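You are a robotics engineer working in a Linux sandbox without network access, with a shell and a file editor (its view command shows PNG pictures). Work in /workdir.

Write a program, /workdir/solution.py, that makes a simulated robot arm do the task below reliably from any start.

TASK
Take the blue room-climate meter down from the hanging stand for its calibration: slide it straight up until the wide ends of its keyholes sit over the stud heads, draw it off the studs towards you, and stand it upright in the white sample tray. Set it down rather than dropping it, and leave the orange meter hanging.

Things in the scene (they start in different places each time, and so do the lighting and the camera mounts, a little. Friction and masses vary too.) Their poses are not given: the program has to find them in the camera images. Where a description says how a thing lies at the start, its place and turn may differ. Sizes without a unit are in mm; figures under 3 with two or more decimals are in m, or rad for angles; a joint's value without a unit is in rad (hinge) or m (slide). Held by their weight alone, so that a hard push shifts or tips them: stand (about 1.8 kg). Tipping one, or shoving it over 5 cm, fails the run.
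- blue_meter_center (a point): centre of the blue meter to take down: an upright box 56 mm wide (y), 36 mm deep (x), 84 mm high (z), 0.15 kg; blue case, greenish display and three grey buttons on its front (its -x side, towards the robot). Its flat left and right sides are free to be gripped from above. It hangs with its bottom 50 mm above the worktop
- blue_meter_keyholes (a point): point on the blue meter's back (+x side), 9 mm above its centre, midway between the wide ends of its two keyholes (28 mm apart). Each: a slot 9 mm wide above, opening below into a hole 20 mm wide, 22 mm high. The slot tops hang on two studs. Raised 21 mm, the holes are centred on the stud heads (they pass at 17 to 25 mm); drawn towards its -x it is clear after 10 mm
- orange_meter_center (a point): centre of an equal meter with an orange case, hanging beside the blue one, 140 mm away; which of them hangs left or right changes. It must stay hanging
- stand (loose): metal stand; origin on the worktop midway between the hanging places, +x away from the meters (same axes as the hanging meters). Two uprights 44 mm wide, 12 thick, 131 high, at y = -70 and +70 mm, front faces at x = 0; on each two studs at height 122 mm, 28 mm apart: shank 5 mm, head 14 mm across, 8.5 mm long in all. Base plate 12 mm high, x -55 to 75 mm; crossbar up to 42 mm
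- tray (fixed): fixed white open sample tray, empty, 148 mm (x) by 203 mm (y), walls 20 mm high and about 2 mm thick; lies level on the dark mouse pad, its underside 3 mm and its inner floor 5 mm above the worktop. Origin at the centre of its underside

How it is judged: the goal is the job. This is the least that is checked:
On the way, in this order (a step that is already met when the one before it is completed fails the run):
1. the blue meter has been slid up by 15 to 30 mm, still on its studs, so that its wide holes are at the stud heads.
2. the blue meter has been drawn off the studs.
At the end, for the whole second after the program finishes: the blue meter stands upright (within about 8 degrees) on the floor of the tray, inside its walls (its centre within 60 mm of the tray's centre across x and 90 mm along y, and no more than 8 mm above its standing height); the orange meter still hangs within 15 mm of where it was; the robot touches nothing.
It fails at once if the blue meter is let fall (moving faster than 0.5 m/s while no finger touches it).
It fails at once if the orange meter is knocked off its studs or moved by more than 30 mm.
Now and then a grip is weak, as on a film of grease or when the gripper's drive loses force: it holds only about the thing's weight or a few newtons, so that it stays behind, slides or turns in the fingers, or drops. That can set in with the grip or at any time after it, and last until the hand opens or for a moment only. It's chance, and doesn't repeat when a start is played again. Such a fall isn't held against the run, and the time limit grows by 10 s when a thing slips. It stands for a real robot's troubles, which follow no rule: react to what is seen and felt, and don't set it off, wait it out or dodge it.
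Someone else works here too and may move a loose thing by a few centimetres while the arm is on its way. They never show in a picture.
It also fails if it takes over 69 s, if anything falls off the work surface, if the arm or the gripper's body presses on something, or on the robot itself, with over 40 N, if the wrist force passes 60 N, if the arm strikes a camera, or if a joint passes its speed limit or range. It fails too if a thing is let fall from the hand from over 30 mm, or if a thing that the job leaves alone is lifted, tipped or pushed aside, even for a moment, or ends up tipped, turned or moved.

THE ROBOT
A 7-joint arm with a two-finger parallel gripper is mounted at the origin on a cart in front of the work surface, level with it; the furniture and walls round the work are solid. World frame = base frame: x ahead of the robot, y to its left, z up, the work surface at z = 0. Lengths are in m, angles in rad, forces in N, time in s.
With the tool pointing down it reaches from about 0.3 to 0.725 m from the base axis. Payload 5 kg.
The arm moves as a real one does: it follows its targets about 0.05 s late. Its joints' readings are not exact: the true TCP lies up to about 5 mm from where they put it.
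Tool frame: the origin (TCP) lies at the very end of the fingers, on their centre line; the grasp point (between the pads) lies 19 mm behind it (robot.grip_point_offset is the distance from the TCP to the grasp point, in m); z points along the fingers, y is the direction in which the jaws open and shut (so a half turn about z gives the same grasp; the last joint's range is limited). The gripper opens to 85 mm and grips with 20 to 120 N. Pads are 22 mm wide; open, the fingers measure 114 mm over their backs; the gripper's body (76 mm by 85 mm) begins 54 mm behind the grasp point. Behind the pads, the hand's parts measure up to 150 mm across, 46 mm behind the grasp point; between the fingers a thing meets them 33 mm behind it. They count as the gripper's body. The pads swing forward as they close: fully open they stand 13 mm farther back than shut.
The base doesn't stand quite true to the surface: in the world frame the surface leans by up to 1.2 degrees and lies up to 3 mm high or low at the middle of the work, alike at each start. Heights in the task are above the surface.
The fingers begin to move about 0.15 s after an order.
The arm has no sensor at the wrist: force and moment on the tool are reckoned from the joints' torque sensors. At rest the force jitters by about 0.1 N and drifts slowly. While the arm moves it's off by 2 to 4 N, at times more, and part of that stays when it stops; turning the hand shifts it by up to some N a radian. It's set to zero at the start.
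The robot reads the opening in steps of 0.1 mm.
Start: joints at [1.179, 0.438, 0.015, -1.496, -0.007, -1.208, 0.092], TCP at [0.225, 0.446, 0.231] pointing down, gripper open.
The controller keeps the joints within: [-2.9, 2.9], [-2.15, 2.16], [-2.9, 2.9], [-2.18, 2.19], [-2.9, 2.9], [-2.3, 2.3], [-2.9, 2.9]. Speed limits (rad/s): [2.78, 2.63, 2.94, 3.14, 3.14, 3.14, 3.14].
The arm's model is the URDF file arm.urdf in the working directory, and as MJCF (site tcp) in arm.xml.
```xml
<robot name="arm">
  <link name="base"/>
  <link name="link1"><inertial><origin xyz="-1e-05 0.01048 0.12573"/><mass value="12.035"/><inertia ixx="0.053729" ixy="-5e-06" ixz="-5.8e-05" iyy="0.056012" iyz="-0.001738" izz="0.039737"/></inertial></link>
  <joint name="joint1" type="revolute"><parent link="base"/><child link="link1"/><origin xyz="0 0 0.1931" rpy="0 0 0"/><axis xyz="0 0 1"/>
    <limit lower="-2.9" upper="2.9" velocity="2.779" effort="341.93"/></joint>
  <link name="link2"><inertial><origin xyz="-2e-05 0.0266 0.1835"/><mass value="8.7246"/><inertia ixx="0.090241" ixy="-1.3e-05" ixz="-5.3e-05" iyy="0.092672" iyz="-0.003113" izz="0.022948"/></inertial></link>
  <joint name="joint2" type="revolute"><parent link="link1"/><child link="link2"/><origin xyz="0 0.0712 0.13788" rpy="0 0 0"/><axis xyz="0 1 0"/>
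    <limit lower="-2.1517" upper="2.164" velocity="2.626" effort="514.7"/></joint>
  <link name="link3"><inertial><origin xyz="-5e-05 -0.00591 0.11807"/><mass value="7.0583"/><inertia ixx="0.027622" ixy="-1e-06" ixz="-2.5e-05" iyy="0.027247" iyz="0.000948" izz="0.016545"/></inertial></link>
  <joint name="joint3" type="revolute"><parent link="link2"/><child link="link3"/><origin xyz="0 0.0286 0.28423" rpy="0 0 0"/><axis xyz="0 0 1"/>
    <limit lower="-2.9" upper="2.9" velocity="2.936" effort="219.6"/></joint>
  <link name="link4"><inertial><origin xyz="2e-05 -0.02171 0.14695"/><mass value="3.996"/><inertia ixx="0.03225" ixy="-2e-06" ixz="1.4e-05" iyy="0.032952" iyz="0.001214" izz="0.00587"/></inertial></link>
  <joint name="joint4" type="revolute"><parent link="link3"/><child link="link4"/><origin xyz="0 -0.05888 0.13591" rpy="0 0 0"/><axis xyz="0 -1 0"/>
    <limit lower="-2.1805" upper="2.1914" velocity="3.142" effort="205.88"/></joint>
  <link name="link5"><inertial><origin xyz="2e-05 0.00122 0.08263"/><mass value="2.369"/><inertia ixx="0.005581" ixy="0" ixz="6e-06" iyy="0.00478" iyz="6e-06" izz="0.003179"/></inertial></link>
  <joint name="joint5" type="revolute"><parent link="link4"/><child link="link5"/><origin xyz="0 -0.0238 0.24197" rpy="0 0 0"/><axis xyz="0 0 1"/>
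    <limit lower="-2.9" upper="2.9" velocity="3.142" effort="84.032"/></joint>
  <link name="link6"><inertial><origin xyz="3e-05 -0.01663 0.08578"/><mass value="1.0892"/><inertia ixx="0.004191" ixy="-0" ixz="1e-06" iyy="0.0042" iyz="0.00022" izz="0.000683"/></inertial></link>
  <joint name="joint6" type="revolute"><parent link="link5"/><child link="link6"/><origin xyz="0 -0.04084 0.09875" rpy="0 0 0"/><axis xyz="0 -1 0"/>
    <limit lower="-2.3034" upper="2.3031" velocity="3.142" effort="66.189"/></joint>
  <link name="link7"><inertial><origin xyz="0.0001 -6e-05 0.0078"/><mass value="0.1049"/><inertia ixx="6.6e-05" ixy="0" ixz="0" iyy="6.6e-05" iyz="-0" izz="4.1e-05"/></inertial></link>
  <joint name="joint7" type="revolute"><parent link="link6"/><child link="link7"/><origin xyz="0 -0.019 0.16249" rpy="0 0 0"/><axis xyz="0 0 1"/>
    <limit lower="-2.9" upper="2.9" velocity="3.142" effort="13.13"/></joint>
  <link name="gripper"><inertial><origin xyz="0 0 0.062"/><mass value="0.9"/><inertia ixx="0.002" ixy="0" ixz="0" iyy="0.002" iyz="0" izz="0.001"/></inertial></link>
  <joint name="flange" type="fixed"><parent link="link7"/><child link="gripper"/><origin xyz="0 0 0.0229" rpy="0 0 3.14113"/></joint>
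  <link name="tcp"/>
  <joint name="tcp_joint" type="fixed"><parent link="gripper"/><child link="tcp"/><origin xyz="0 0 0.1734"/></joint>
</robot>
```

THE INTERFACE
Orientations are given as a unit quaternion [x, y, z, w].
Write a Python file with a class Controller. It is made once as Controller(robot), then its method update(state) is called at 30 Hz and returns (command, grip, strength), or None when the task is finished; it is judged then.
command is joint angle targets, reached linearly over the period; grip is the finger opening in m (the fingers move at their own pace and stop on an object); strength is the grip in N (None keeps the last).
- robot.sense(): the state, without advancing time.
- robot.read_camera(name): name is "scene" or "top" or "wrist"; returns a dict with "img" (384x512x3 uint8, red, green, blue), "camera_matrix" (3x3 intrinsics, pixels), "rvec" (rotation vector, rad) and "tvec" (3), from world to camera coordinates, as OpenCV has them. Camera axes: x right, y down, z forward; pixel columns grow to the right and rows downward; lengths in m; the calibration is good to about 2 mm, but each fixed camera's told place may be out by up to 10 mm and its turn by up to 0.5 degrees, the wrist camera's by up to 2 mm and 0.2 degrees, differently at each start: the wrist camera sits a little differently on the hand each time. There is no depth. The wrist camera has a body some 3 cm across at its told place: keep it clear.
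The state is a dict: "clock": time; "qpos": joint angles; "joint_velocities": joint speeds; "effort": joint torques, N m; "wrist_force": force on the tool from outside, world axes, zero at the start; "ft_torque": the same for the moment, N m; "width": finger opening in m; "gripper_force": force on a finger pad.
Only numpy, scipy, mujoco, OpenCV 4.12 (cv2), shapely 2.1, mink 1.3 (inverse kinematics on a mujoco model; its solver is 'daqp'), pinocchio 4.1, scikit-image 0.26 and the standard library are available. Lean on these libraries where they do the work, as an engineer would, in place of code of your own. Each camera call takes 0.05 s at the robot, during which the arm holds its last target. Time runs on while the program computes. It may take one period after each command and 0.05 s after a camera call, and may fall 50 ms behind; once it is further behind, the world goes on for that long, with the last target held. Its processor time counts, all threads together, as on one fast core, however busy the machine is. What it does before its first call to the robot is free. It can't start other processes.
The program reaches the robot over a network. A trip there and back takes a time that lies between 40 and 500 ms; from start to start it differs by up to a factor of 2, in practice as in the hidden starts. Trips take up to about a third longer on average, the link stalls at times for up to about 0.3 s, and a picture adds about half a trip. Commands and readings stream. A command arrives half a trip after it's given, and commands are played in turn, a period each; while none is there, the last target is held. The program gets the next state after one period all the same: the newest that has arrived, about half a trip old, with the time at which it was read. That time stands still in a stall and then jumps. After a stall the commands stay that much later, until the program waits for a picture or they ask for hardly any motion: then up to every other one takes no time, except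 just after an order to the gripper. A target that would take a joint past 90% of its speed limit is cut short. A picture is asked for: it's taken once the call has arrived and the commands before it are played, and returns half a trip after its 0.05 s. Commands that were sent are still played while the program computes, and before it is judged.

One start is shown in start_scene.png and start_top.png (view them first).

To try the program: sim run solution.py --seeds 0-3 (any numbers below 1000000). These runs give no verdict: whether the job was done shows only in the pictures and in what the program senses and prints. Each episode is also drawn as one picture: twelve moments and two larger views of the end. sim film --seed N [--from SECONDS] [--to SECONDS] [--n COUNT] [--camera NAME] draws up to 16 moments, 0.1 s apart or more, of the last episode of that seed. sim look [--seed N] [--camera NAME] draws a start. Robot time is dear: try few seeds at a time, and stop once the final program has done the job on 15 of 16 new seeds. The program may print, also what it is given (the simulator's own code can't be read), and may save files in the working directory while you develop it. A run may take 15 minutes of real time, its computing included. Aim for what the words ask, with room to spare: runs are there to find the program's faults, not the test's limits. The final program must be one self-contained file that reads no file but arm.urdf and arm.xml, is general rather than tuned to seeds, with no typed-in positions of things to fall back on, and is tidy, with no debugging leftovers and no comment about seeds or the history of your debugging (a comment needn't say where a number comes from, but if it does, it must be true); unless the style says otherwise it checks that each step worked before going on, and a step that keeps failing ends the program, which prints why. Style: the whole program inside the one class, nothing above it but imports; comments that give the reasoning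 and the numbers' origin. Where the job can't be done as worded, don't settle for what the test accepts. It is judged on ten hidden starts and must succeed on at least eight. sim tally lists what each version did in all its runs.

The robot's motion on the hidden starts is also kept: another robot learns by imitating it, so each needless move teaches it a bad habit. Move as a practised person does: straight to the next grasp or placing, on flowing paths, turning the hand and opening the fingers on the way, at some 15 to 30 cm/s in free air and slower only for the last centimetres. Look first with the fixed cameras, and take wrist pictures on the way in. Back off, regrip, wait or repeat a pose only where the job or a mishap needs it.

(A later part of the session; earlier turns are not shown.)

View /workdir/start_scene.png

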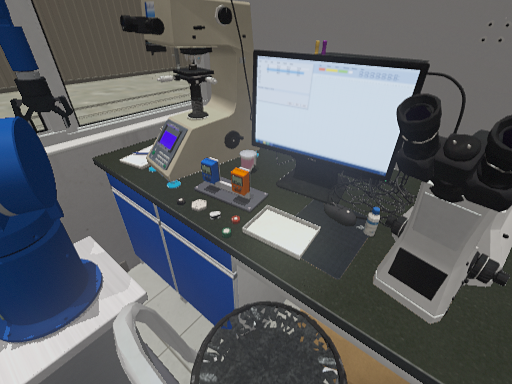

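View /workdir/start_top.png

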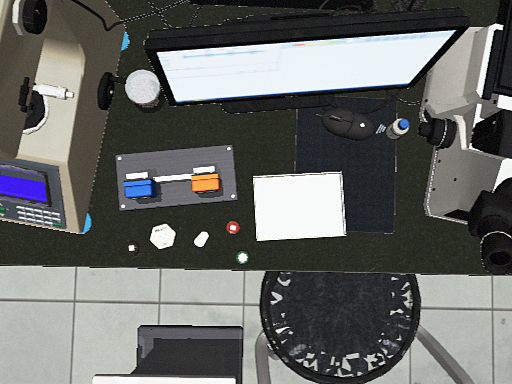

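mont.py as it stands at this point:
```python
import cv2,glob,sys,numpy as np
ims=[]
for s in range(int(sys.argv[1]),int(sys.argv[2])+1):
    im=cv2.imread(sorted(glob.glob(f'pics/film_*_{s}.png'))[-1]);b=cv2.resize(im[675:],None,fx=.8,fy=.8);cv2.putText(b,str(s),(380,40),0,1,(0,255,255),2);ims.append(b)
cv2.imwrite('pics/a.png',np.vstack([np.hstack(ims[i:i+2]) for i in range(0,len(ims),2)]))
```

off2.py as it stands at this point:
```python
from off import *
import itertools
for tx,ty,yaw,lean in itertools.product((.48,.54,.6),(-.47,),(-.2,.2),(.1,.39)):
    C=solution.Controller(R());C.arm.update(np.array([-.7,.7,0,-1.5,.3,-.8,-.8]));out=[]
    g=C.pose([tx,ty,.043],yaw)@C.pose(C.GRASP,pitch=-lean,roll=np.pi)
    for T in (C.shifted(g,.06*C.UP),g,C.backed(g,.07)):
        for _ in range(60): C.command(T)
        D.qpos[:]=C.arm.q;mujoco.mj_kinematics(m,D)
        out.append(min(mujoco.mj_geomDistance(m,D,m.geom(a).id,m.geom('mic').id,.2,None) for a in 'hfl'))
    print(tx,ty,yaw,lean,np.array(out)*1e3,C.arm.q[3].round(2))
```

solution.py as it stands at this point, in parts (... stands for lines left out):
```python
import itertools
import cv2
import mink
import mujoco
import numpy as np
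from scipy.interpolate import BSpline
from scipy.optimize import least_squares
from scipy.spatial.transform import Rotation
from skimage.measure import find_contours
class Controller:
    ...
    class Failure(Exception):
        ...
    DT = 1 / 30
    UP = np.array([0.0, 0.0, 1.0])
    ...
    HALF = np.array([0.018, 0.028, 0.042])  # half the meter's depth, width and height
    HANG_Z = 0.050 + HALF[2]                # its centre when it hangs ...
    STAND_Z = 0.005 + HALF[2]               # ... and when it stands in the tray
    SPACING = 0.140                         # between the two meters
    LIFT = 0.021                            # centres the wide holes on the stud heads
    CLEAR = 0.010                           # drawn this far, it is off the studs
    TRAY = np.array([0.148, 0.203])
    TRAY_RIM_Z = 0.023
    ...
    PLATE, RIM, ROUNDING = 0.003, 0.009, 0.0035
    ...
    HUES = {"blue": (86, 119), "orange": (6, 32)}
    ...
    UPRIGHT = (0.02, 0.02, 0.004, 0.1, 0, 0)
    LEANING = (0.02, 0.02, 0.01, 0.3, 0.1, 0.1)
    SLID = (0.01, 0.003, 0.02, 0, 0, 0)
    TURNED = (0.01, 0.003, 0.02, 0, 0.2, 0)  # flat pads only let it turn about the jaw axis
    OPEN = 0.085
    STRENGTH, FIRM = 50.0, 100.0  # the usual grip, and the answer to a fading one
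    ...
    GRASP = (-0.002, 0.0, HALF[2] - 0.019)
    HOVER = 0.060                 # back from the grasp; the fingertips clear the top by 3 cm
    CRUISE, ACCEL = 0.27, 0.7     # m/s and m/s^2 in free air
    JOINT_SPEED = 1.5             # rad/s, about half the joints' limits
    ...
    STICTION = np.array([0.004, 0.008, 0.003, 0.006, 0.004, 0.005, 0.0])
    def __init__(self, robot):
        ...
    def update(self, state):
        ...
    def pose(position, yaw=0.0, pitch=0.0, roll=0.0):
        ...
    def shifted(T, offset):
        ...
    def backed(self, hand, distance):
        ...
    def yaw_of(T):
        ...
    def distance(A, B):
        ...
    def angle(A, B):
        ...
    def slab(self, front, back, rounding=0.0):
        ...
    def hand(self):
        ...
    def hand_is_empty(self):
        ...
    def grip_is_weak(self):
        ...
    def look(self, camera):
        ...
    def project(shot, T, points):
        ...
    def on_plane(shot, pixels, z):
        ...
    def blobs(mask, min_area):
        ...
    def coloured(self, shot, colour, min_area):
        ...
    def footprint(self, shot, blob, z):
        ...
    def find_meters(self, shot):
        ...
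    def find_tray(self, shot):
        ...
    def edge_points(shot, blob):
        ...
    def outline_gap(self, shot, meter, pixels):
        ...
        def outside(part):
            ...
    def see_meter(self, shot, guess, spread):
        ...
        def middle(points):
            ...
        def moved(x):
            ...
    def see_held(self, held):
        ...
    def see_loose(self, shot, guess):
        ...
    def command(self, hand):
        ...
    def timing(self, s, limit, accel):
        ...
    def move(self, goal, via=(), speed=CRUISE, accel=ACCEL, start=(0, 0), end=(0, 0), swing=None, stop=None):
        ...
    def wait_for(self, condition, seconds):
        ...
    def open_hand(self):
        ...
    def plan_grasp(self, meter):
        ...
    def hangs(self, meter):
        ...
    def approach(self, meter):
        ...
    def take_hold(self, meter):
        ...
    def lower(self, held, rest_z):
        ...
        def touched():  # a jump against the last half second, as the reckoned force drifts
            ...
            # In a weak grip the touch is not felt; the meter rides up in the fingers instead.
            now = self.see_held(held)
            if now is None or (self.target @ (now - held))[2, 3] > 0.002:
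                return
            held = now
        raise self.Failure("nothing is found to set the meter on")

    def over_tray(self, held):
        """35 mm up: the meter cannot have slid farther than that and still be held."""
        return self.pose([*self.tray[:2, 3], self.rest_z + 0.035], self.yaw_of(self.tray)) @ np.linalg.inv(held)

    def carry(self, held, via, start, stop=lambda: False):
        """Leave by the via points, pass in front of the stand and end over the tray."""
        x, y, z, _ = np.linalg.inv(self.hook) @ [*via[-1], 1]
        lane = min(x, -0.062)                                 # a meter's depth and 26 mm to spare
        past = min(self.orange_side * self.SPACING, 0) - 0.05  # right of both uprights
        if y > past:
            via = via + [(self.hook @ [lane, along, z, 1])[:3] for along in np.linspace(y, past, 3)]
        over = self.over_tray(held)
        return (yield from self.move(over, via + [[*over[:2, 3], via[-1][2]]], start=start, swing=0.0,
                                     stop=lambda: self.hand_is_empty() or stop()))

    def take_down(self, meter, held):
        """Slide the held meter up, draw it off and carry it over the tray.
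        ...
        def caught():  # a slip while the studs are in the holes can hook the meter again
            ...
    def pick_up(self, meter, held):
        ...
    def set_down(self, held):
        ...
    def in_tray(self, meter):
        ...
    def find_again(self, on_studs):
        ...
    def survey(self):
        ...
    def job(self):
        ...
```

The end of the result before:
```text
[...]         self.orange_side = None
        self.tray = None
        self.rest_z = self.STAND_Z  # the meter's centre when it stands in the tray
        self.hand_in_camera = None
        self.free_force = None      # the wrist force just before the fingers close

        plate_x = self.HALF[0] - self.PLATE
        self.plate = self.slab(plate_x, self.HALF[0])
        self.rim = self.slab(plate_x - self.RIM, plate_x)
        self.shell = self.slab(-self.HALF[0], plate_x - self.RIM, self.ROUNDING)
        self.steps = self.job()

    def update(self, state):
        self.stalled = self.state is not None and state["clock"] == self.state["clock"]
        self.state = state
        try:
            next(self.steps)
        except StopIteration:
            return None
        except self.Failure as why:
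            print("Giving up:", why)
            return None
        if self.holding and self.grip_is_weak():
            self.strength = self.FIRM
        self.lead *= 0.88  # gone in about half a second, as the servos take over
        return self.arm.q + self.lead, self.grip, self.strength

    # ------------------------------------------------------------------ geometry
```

```bash
cd /workdir; python - <<'E'
s=open('solution.py').read()
a=s.index("    def over_tray("); b=s.index("    def carry(")
s=s[:a]+'''    def over_tray(self, held):
        """The hand's pose with the meter 35 mm above its place in the tray; it cannot
        have slid farther than that and still be held.

        The microscope's eyepiece (triangulated at x = 0.44, y = -0.56, z = 0.45) is level
        with the wrist. So in a tray far to the right the place is up to 35 mm left of
        its middle, and the hand is never turned so that it leans to the right.
        """
        place = self.tray[:2, 3] + np.clip(-0.40 - self.tray[1, 3], 0, 0.035) * self.tray[:2, 1]
        return self.pose([*place, self.rest_z + 0.035], min(self.yaw_of(self.tray), 0)) @ np.linalg.inv(held)

'''+s[b:]
open('solution.py','w').write(s)
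t=open('off2.py').read().replace("g=C.pose([tx,ty,.043],yaw)@C.pose(C.GRASP,pitch=-lean,roll=np.pi)","C.tray=C.pose([tx,ty,0],yaw);g=C.shifted(C.over_tray(np.linalg.inv(C.pose(C.GRASP,pitch=-lean,roll=np.pi))),-.039*C.UP)")
open('off2.py','w').write(t)
E
python off2.py; sim run solution.py --seeds 200-207 | grep -v -e printed -e drawn; python mont.py 200 207
```

View /workdir/pics/a.png

```text
0.48 -0.47 -0.2 0.1 [61.35 63.46 61.09] -1.18
0.48 -0.47 -0.2 0.39 [86.75 98.91 99.76] -1.53
0.48 -0.47 0.2 0.1 [51.45 51.75 51.81] -1.2
0.48 -0.47 0.2 0.39 [71.71 77.57 84.29] -1.47
0.54 -0.47 -0.2 0.1 [81.6  86.55 79.1 ] -0.96
0.54 -0.47 -0.2 0.39 [70.5  79.43 79.42] -1.39
0.54 -0.47 0.2 0.1 [68.99 73.7  65.7 ] -0.98
0.54 -0.47 0.2 0.39 [46.41 60.6  57.77] -1.33
0.6 -0.47 -0.2 0.1 [117.79 121.44 113.87] -0.65
0.6 -0.47 -0.2 0.39 [86.93 89.36 81.96] -1.22
0.6 -0.47 0.2 0.1 [103.05 106.52  98.31] -0.69
0.6 -0.47 0.2 0.39 [53.07 57.71 44.96] -1.16
seed 200: ran (19.86 s)
  peaks (forces smoothed over 0.04 s; joint_speed as a share of its limit): {'wrist_N': 24.89, 'joint_speed': 0.47}
    The meter did not come up as it should; hanging it back.
    The blue meter stands in the tray.
seed 201: ran (13.56 s)
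  peaks (forces smoothed over 0.04 s; joint_speed as a share of its limit): {'wrist_N': 16.29, 'joint_speed': 0.44}
    The blue meter stands in the tray.
seed 202: ran (14.09 s)
  peaks (forces smoothed over 0.04 s; joint_speed as a share of its limit): {'wrist_N': 6.76, 'joint_speed': 0.34}
    The blue meter stands in the tray.
seed 203: ran (14.0 s)
  peaks (forces smoothed over 0.04 s; joint_speed as a share of its limit): {'wrist_N': 25.43, 'joint_speed': 0.47}
    The blue meter stands in the tray.
seed 204: ran (13.15 s)
  peaks (forces smoothed over 0.04 s; joint_speed as a share of its limit): {'wrist_N': 12.27, 'joint_speed': 0.29}
    The blue meter stands in the tray.
seed 205: ran (13.79 s)
  peaks (forces smoothed over 0.04 s; joint_speed as a share of its limit): {'wrist_N': 10.71, 'joint_speed': 0.36}
    The blue meter stands in the tray.
seed 206: ran (13.98 s)
  peaks (forces smoothed over 0.04 s; joint_speed as a share of its limit): {'wrist_N': 14.77, 'joint_speed': 0.35}
    The blue meter stands in the tray.
seed 207: ran (14.2 s)
  peaks (forces smoothed over 0.04 s; joint_speed as a share of its limit): {'wrist_N': 33.59, 'joint_speed': 0.29}
    The blue meter stands in the tray.
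8 run
```

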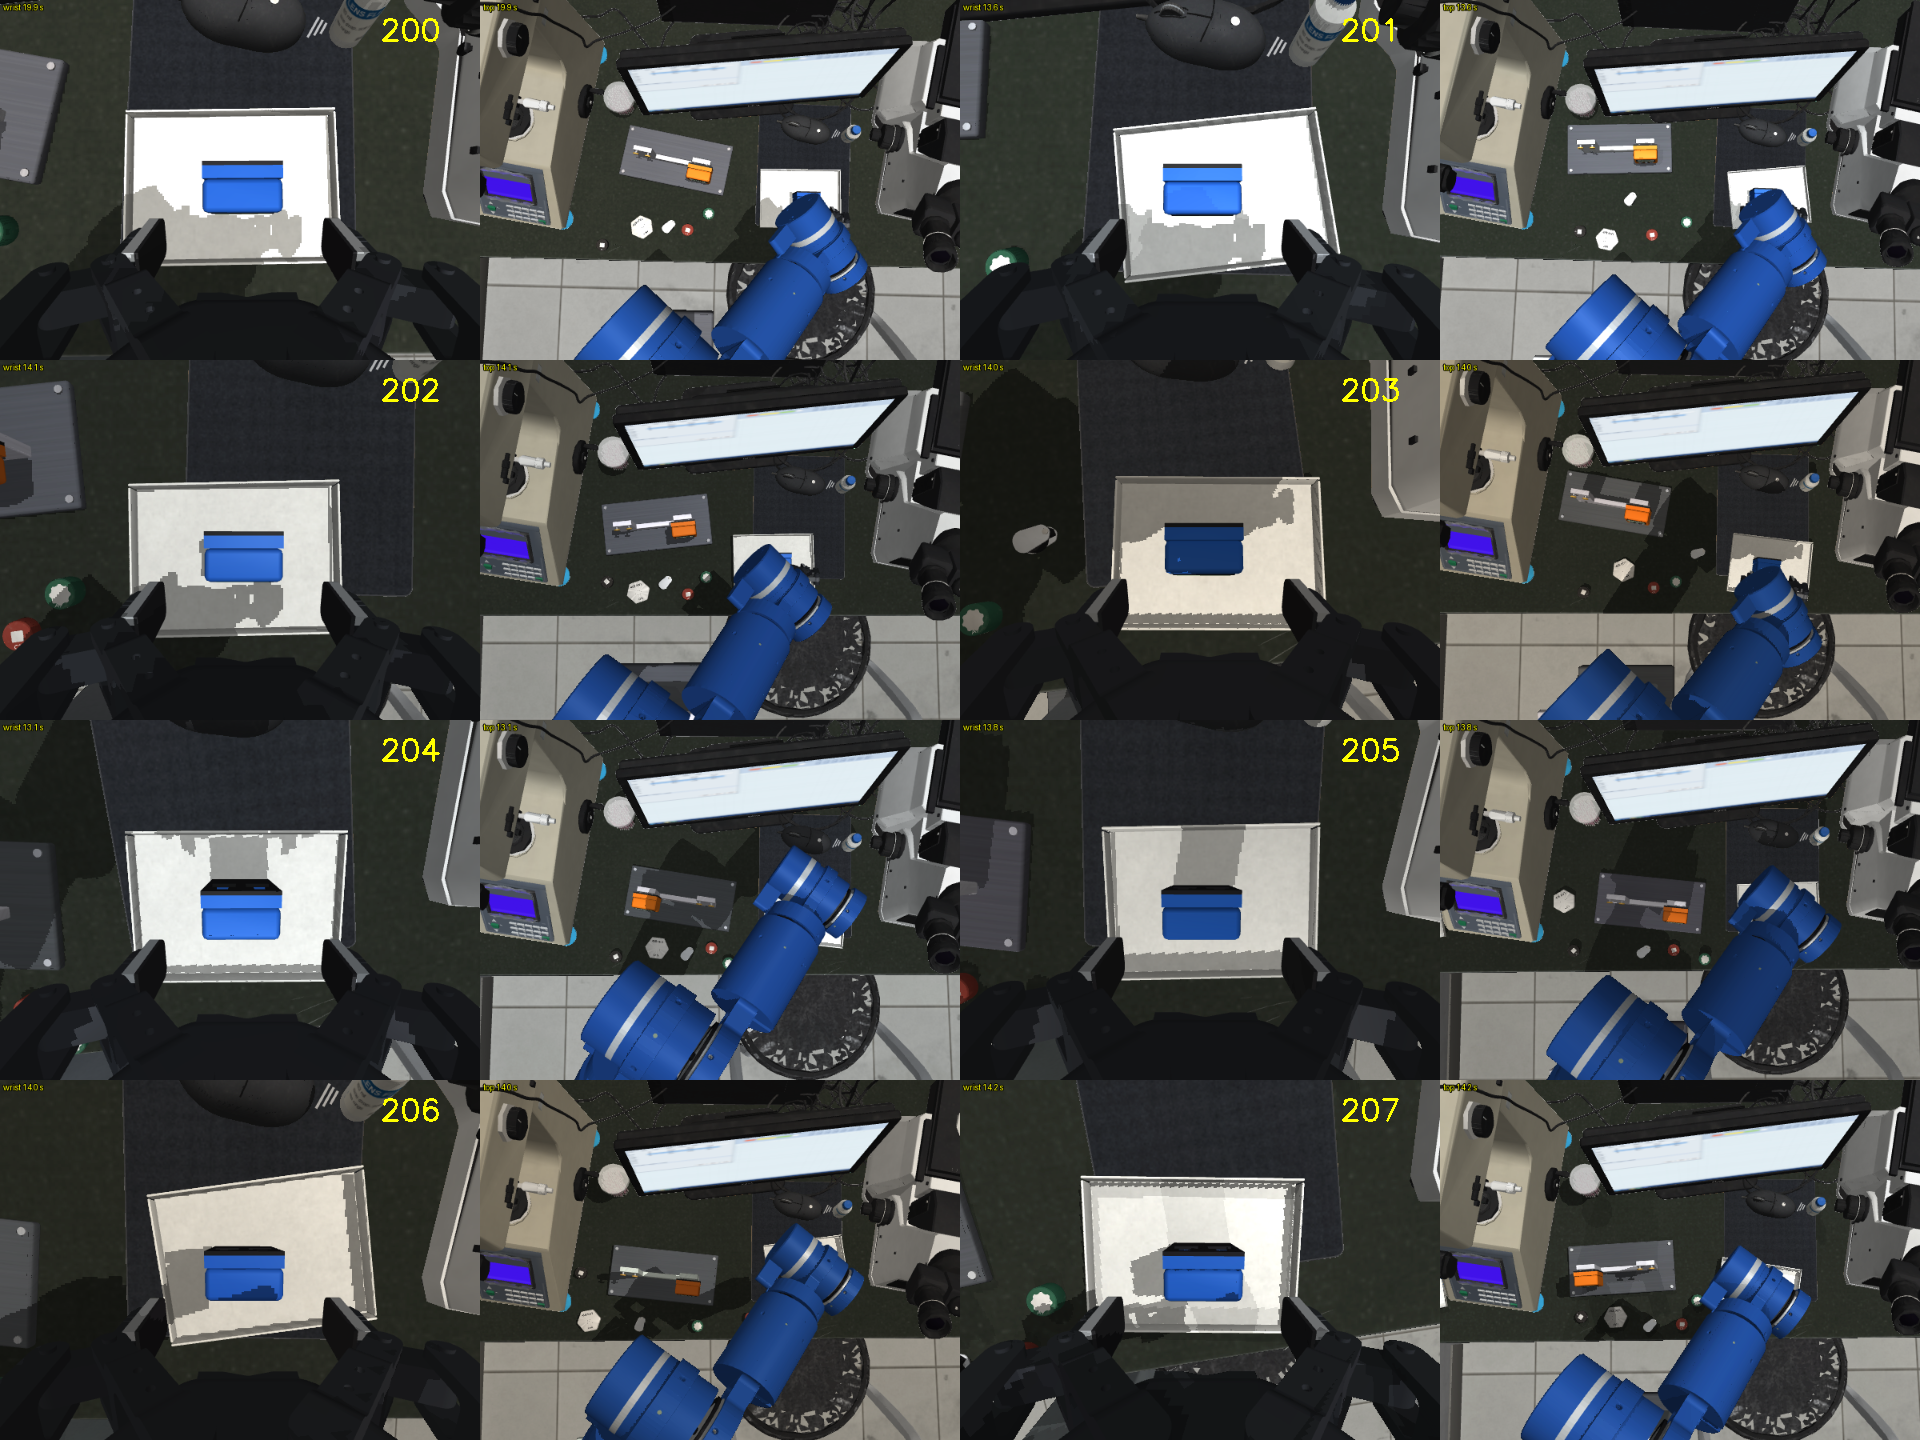

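```bash
cd /workdir; sim run solution.py --seeds 208-215 | grep -v -e printed -e drawn; python mont.py 208 215; sim tally solution.py | tail -8; sed -n '/- the steps/,$p' solution.py
```

View /workdir/pics/a.png

```text
seed 208: ran (14.23 s)
  peaks (forces smoothed over 0.04 s; joint_speed as a share of its limit): {'wrist_N': 27.41, 'joint_speed': 0.29}
    The blue meter stands in the tray.
seed 209: ran (13.14 s)
  peaks (forces smoothed over 0.04 s; joint_speed as a share of its limit): {'wrist_N': 10.01, 'joint_speed': 0.37}
    The blue meter stands in the tray.
seed 210: ran (14.32 s)
  peaks (forces smoothed over 0.04 s; joint_speed as a share of its limit): {'wrist_N': 9.58, 'joint_speed': 0.32}
    The blue meter stands in the tray.
seed 211: ran (13.95 s)
  peaks (forces smoothed over 0.04 s; joint_speed as a share of its limit): {'wrist_N': 10.58, 'joint_speed': 0.3}
    The blue meter stands in the tray.
seed 212: ran (13.24 s)
  peaks (forces smoothed over 0.04 s; joint_speed as a share of its limit): {'wrist_N': 8.61, 'joint_speed': 0.27}
    The blue meter stands in the tray.
seed 213: ran (13.28 s)
  peaks (forces smoothed over 0.04 s; joint_speed as a share of its limit): {'wrist_N': 10.28, 'joint_speed': 0.28}
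    The blue meter stands in the tray.
seed 214: ran (12.98 s)
  peaks (forces smoothed over 0.04 s; joint_speed as a share of its limit): {'wrist_N': 17.2, 'joint_speed': 0.35}
    The blue meter stands in the tray.
seed 215: ran (14.67 s)
  peaks (forces smoothed over 0.04 s; joint_speed as a share of its limit): {'wrist_N': 21.73, 'joint_speed': 0.38}
    The blue meter stands in the tray.
8 run
version 7, dev.py: 6 runs, on seeds 17-22; peak wrist force 39 N, highest fall 0 mm, largest shift of a thing to be left alone 2 mm
version 8, dev.py: 2 runs, on seeds 23-24; peak wrist force 47 N, highest fall 0 mm, largest shift of a thing to be left alone 1 mm
version 9, dev.py: 2 runs, on seeds 5,7; peak wrist force 34 N, highest fall 0 mm, largest shift of a thing to be left alone 1 mm
version 10, dev.py: 1 runs, on seeds 24; peak wrist force 17 N, highest fall 0 mm, largest shift of a thing to be left alone 0 mm
version 11, dev.py: 8 runs, on seeds 24-31; peak wrist force 26 N, highest fall 0 mm, largest shift of a thing to be left alone 0 mm
version 12, dev.py: 2 runs, on seeds 25-26; peak wrist force 34 N, highest fall 0 mm, largest shift of a thing to be left alone 6 mm
version 13, solution.py: 8 runs, on seeds 100-107; peak wrist force 27 N, highest fall 0 mm, largest shift of a thing to be left alone 2 mm
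version 14, solution.py as it stands: 16 runs, on seeds 200-215; peak wrist force 34 N, highest fall 0 mm, largest shift of a thing to be left alone 6 mm
    # ----------------------------------------------------------------- the steps

    def plan_grasp(self, meter):
        """The hand's pose on the meter's sides, and the elbow's swing.

        The wrist housing juts 0.14 m out to the left, level with the hardness tester's
        eyepiece (triangulated at x = 0.52, y = 0.18, z = 0.55). So the farther left and
        ahead the meter is, the more the hand leans back about its jaw axis and the
        elbow swings right. More than 0.39 rad would bring the wrist near its singularity.
        """
        x, y = meter[:2, 3]
        crowding = np.clip((y + 0.14) / 0.15, 0, 1)
        for_tester = crowding * 2.2 * (x - 0.495)
        for_monitor = 3 * (x - 0.61)  # keeps the wrist camera off its screen, at x = 0.75
        lean = 0.1 + np.clip(max(for_tester, for_monitor), 0, 0.29)
        if not self.hangs(meter):  # lower down, the hand's body has to stay off the stand
            lean = max(lean, np.clip(2.5 * (np.hypot(x, y) - 0.40), 0, 0.3))
        grasp = meter @ self.pose(self.GRASP, pitch=-lean, roll=np.pi)
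        return grasp, 0.4 * crowding

    def hangs(self, meter):
        return meter[2, 3] > self.HANG_Z - 0.02

    def approach(self, meter):
        """Hover over the meter and return its pose as the wrist camera sees it."""
        for _ in range(3):
            grasp, swing = self.plan_grasp(meter)
            hover = self.backed(grasp, self.HOVER)
            above = self.backed(hover, 0.035)[:3, 3]
            here = self.target[:3, 3]
            if here[1] > 0.25:  # from beyond the tester: curve round in front of its eyepiece
                via = [[0.365, 0.04 + 0.75 * above[1], 0.22], above]
            else:               # stay up until over the meter
                via = [[*hover[:2, 3], max(here[2], hover[2, 3])]]
            yield from self.move(hover, via, swing=swing)
            seen = self.see_loose(self.look("wrist"), meter)
            if seen is None:
                seen = self.see_loose(self.look("scene"), meter)
                if seen is None:
                    break
            elif self.distance(seen, meter) < 0.03:  # farther off, a finger may hide part of it
                return seen
            meter = seen
        raise self.Failure("the blue meter is not seen hanging or standing under the hand")

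    def take_hold(self, meter):
        """Come down round the meter and close. Returns held, or None for a bad grip."""
        grasp, swing = self.plan_grasp(meter)
        height = (grasp[:3, 3] - self.target[:3, 3]) @ grasp[:3, 2]
        via = [self.backed(grasp, share * height)[:3, 3] for share in (0.95, 0.65)]  # line up first
        calm = self.state["wrist_force"]
        if self.distance(grasp, self.target) > 0.001:
            if not (yield from self.move(grasp, via, speed=0.15, end=(0.01, 0.05), swing=swing,
                                         stop=lambda: np.linalg.norm(self.state["wrist_force"] - calm) > 15)):
                print("The hand met something on the way down.")
                return None
        self.grip = 0.0
        self.free_force = self.state["wrist_force"]
        yield from self.wait_for(lambda: self.state["width"] < 2 * self.HALF[1] + 0.002, 2.0)
        shot = self.look("wrist")
        hand = self.hand()
        self.hand_in_camera = shot["view"] @ hand  # the arm is at rest, so picture and joints agree
        seen = self.see_meter(shot, meter, self.SLID)
        if seen is None or self.distance(seen, meter) > 0.008 or abs(self.state["width"] - 2 * self.HALF[1]) > 0.004:
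            print("The meter does not sit between the pads as planned.")
            return None
        if self.grip_is_weak():
            print("The grip is weak.")
            return None
        self.holding = True
        return np.linalg.inv(hand) @ seen

    def lower(self, held, rest_z):
        """Lower the meter until it rests, which is expected with its centre at rest_z."""
        forces = []

        def touched():  # a jump against the last half second, as the reckoned force drifts
            forces.append(self.state["wrist_force"][2])
            return self.hand_is_empty() or (len(forces) > 8 and forces[-1] - np.median(forces[-15:-3]) > 4)

        # The arm presses some 20 N per mm and the touch is felt a quarter second late. So it
        # creeps from 4 mm above the expected height to 5 mm below.
        for _ in range(4):
            depth = max((self.target @ held)[2, 3] - rest_z, 0) + 0.005
            if not (yield from self.move(self.shifted(self.target, -depth * self.UP), speed=0.08, accel=0.15,
                                         end=(0.009, 0.005), stop=touched)):
                return
            # In a weak grip the touch is not felt; the meter rides up in the fingers instead.
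            now = self.see_held(held)
            if now is None or (self.target @ (now - held))[2, 3] > 0.002:
                return
            held = now
        raise self.Failure("nothing is found to set the meter on")

    def over_tray(self, held):
        """The hand's pose with the meter 35 mm above its place in the tray; it cannot
        have slid farther than that and still be held.

        The microscope's eyepiece (triangulated at x = 0.44, y = -0.56, z = 0.45) is level
        with the wrist. So in a tray far to the right the place is up to 35 mm left of
        its middle, and the hand is never turned so that it leans to the right.
        """
        place = self.tray[:2, 3] + np.clip(-0.40 - self.tray[1, 3], 0, 0.035) * self.tray[:2, 1]
        return self.pose([*place, self.rest_z + 0.035], min(self.yaw_of(self.tray), 0)) @ np.linalg.inv(held)

    def carry(self, held, via, start, stop=lambda: False):
        """Leave by the via points, pass in front of the stand and end over the tray."""
        x, y, z, _ = np.linalg.inv(self.hook) @ [*via[-1], 1]
        lane = min(x, -0.062)                                 # a meter's depth and 26 mm to spare
        past = min(self.orange_side * self.SPACING, 0) - 0.05  # right of both uprights
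        if y > past:
            via = via + [(self.hook @ [lane, along, z, 1])[:3] for along in np.linspace(y, past, 3)]
        over = self.over_tray(held)
        return (yield from self.move(over, via + [[*over[:2, 3], via[-1][2]]], start=start, swing=0.0,
                                     stop=lambda: self.hand_is_empty() or stop()))

    def take_down(self, meter, held):
        """Slide the held meter up, draw it off and carry it over the tray.
        Returns held there, or None if it is lost or back on its studs."""
        self.hook = meter
        back, left = meter[:3, 0], meter[:3, 1]
        hand = self.hand()
        hung = hand @ held
        # Measuring the tray's floor from the hanging meter cancels most of the arm's height error.
        self.rest_z = hung[2, 3] - self.HANG_Z + self.STAND_Z
        # Closing pulls the meter aside by the camera's error; the lift gives that back.
        pulled = np.clip((hung[:3, 3] - meter[:3, 3]) @ left, -0.003, 0.003)
        lifted = self.shifted(self.target, (hand - self.target)[:3, 3] + self.LIFT * self.UP - pulled * left)
        yield from self.move(lifted, speed=0.05, accel=0.3)

        def caught():  # a slip while the studs are in the holes can hook the meter again
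            drawn = (lifted - self.hand())[:3, 3] @ back
            pull = (self.state["wrist_force"] - self.free_force) @ back
            return (drawn < self.CLEAR and self.grip_is_weak()) or (drawn < 0.03 and pull > allowed_pull)

        for allowed_pull in (5.0, 8.0, 8.0):  # the reckoned force is off by up to 4 N in motion
            now = self.see_held(held)
            if now is None:
                return None
            # The heads pass within 4 mm of the right height; half of that is left for the arm.
            slipped = self.distance(now, held) > 0.002 or self.angle(now, held) > 0.05
            there = yield from self.wait_for(lambda: abs((self.hand() - self.target)[2, 3]) < 0.002, 1.5)
            offset = (self.hand() @ now - hung)[:3, 3]
            if offset @ back > -0.004 and (slipped or self.grip_is_weak() or not there):
                print("The meter did not come up as it should; hanging it back.")
                if offset[2] > 0.003:
                    yield from self.lower(now, hung[2, 3])
                return None
            if slipped:
                print("The meter slipped while being drawn; raising it to the holes again.")
                yield from self.move(self.shifted(self.target, (self.LIFT - offset[2]) * self.UP), speed=0.05)
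            held = now
            straight = [self.target[:3, 3] - d * back for d in (0.015, 0.03)]
            if (yield from self.carry(held, straight, (0.016, 0.04), caught)):
                return held
            if self.hand_is_empty():
                return None
        raise self.Failure("the meter keeps catching on the studs")

    def pick_up(self, meter, held):
        """Carry a meter that stands somewhere over the tray. Returns held there, or None."""
        up = self.target[:3, 3] + (self.HANG_Z + self.LIFT - meter[2, 3]) * self.UP
        via = [up - 0.01 * self.hook[:3, 0], up - 0.02 * self.hook[:3, 0]]
        return held if (yield from self.carry(held, via, (0.01, 0.06))) else None

    def set_down(self, held):
        """Stand the meter on the tray's floor, allowing for any slip on the way."""
        now = self.see_held(held)
        if now is None:
            return
        if self.angle(now, held) > 0.05:
            print("The meter turned in the fingers; setting it upright.")
            yield from self.move(self.over_tray(now), speed=0.1)
        yield from self.lower(now, self.rest_z)

    def in_tray(self, meter):
        """Upright on the floor, and inside by more than the top camera's 15 mm error."""
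        x, y = (np.linalg.inv(self.tray) @ meter)[:2, 3]
        return abs(x) < 0.04 and abs(y) < 0.065 and abs(meter[2, 3] - self.rest_z) < 0.007 and meter[2, 2] > 0.99

    def find_again(self, on_studs):
        """Back off and find the meter, on its studs or standing near where the hand was."""
        yaw = self.yaw_of(self.target) + np.pi  # the hand's y axis is opposite to the meter's
        below = self.pose([*self.target[:2, 3], self.rest_z], yaw)
        yield from self.move(self.backed(self.target, 0.07), speed=0.2)
        for camera in ("wrist", "scene", "top"):
            shot = self.look(camera)
            meter = self.see_loose(shot, self.hook if on_studs else below)
            if meter is not None and self.distance(meter, below) < 0.3:
                return meter
        raise self.Failure("the blue meter has toppled or is out of sight")

    def survey(self):
        for _ in range(3):
            shot = self.look("top")
            meters, self.tray = self.find_meters(shot), self.find_tray(shot)
            if meters is not None and self.tray is not None:
                self.hook, self.orange_side = meters
                return
        raise self.Failure("the top camera does not show both meters and the tray")

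    def job(self):
        self.arm.update(self.state["qpos"])
        self.target = self.hand()
        self.survey()
        meter = yield from self.approach(self.hook)
        for _ in range(5):
            hanging = self.hangs(meter)
            held = yield from self.take_hold(meter)
            if held is not None:
                held = yield from (self.take_down if hanging else self.pick_up)(meter, held)
            if held is not None:
                yield from self.set_down(held)
            lost = self.holding and self.hand_is_empty()
            yield from self.open_hand()
            if lost:
                print("The meter was lost from the fingers.")
            elif held is None:  # it should still be between the fingers: then grip again on the spot
                seen = self.see_meter(self.look("wrist"), meter, self.UPRIGHT)
                if seen is not None and np.linalg.norm((self.plan_grasp(seen)[0] - self.target)[:2, 3]) < 0.008:
                    if self.distance(seen, meter) > 0.003:  # less is only its play on the studs
                        meter = seen
                    continue
            meter = yield from self.find_again(hanging and np.linalg.norm((meter - self.target)[:2, 3]) < 0.05)
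            if not self.in_tray(meter):
                meter = yield from self.approach(meter)
            if self.in_tray(meter):
                print("The blue meter stands in the tray.")
                return
        raise self.Failure("five grips did not get the meter into the tray")
```

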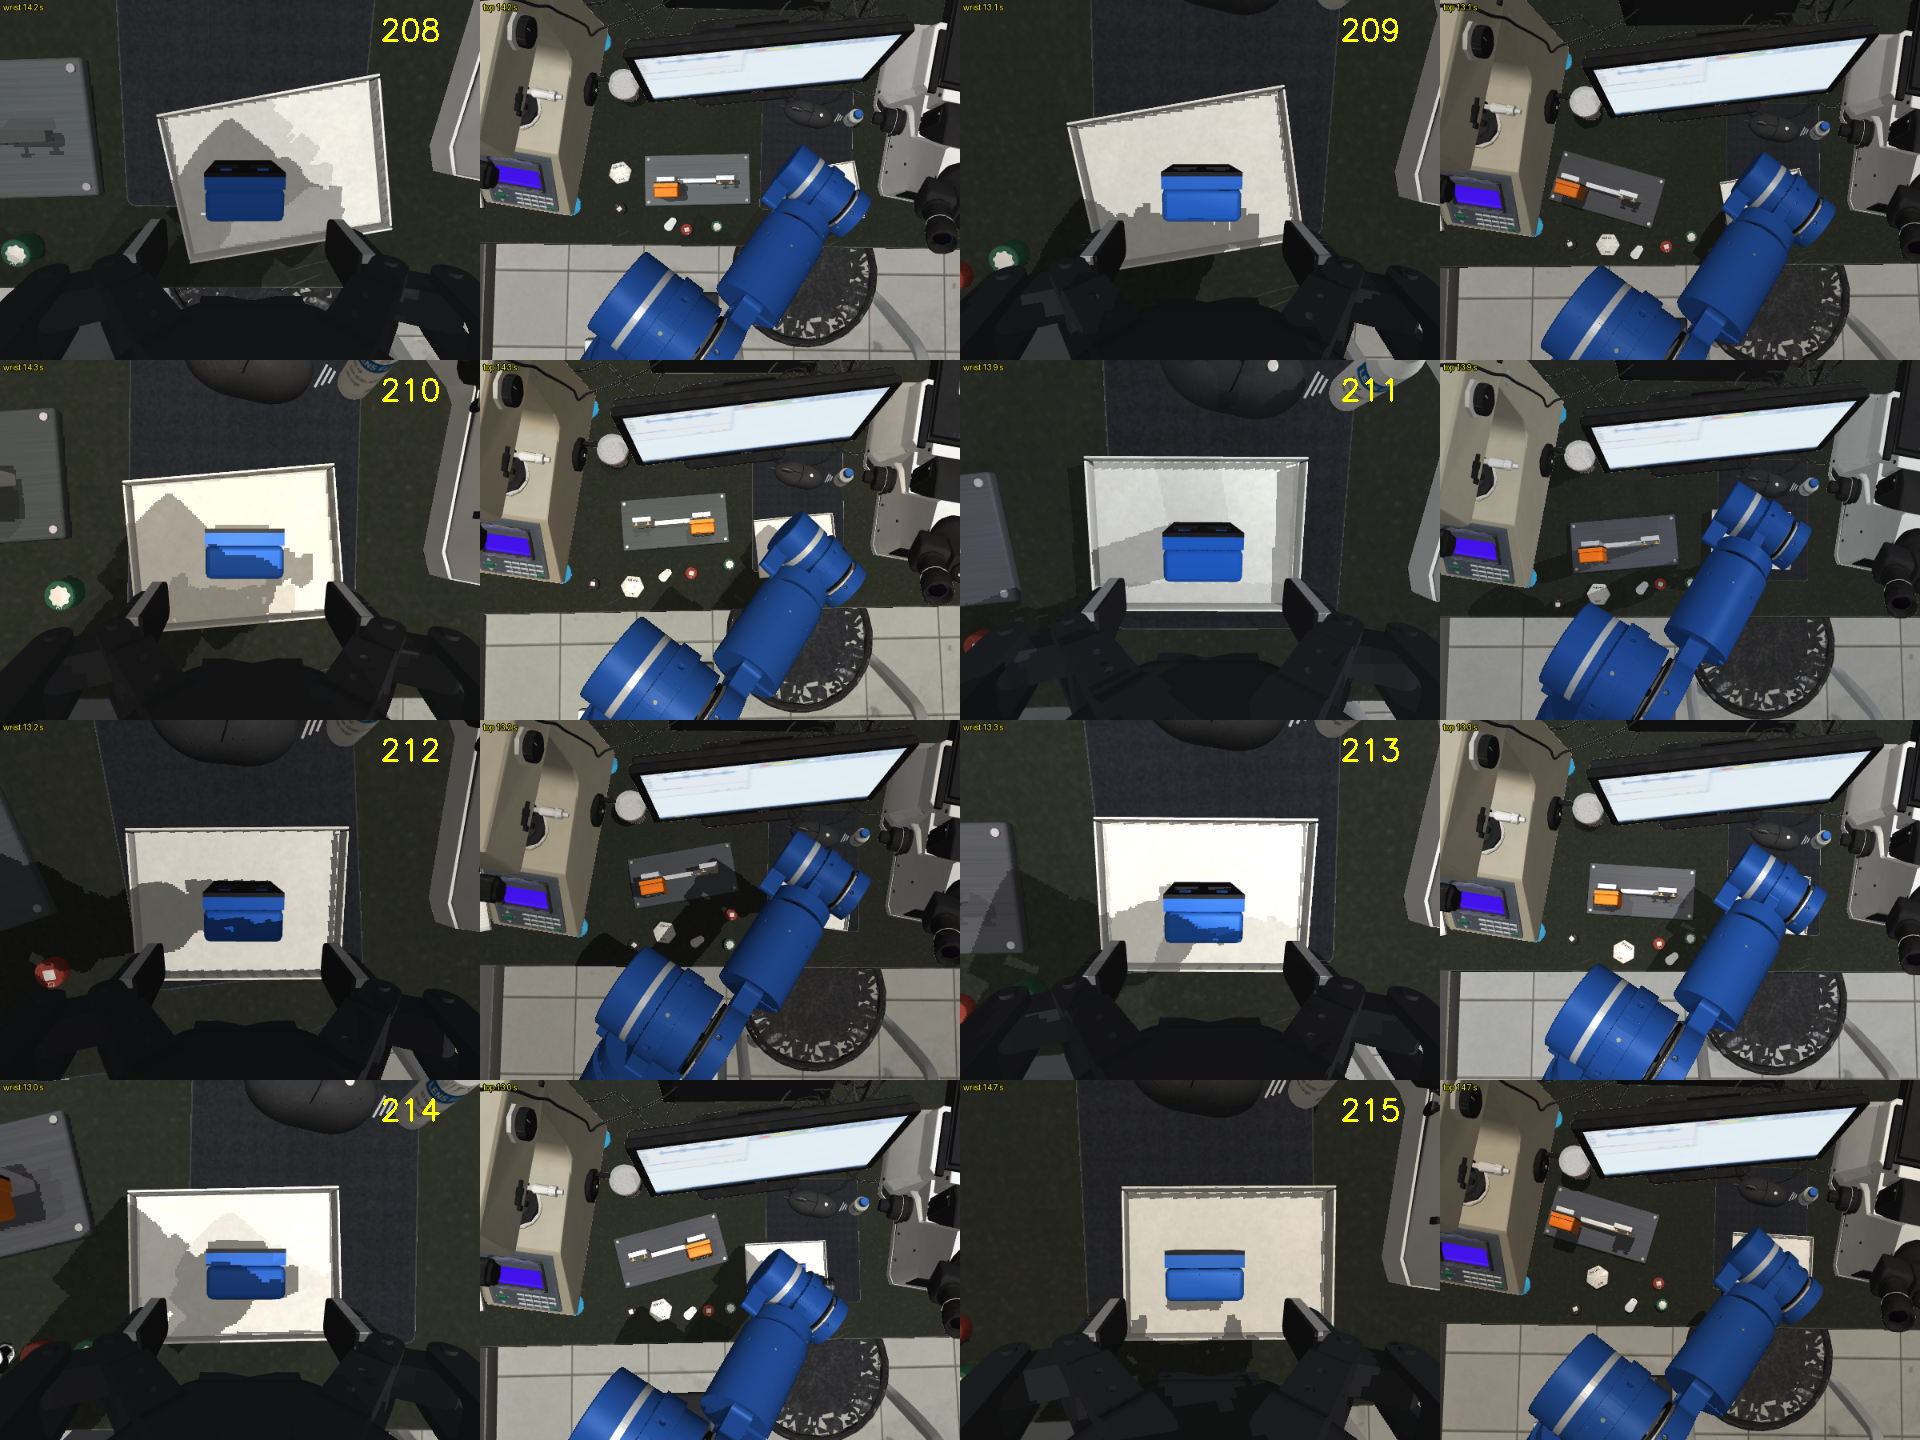

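```bash
cd /workdir; sim tally | head -12; sim film --seed 200 --camera wrist --from 5 --to 12.5 --n 16
```

```text
versions 1-2: 10 runs
version 3, probe3.py: 1 runs, on seeds 1; peak wrist force 1 N, highest fall 0 mm, largest shift of a thing to be left alone 0 mm
version 4, dev.py: 3 runs, on seeds 0-2; peak wrist force 25 N, highest fall 0 mm, largest shift of a thing to be left alone 0 mm
version 5, dev.py: 8 runs, on seeds 2-9; peak wrist force 37 N, highest fall 0 mm, largest shift of a thing to be left alone 2 mm
version 6, dev.py: 8 runs, on seeds 3,10-16; peak wrist force 35 N, highest fall 0 mm, largest shift of a thing to be left alone 15 mm
version 7, dev.py: 6 runs, on seeds 17-22; peak wrist force 39 N, highest fall 0 mm, largest shift of a thing to be left alone 2 mm
version 8, dev.py: 2 runs, on seeds 23-24; peak wrist force 47 N, highest fall 0 mm, largest shift of a thing to be left alone 1 mm
version 9, dev.py: 2 runs, on seeds 5,7; peak wrist force 34 N, highest fall 0 mm, largest shift of a thing to be left alone 1 mm
version 10, dev.py: 1 runs, on seeds 24; peak wrist force 17 N, highest fall 0 mm, largest shift of a thing to be left alone 0 mm
version 11, dev.py: 8 runs, on seeds 24-31; peak wrist force 26 N, highest fall 0 mm, largest shift of a thing to be left alone 0 mm
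version 12, dev.py: 2 runs, on seeds 25-26; peak wrist force 34 N, highest fall 0 mm, largest shift of a thing to be left alone 6 mm
version 13, solution.py: 8 runs, on seeds 100-107; peak wrist force 27 N, highest fall 0 mm, largest shift of a thing to be left alone 2 mm
picture: /workdir/pics/part_0_200.png
```

View /workdir/pics/part_0_200.png

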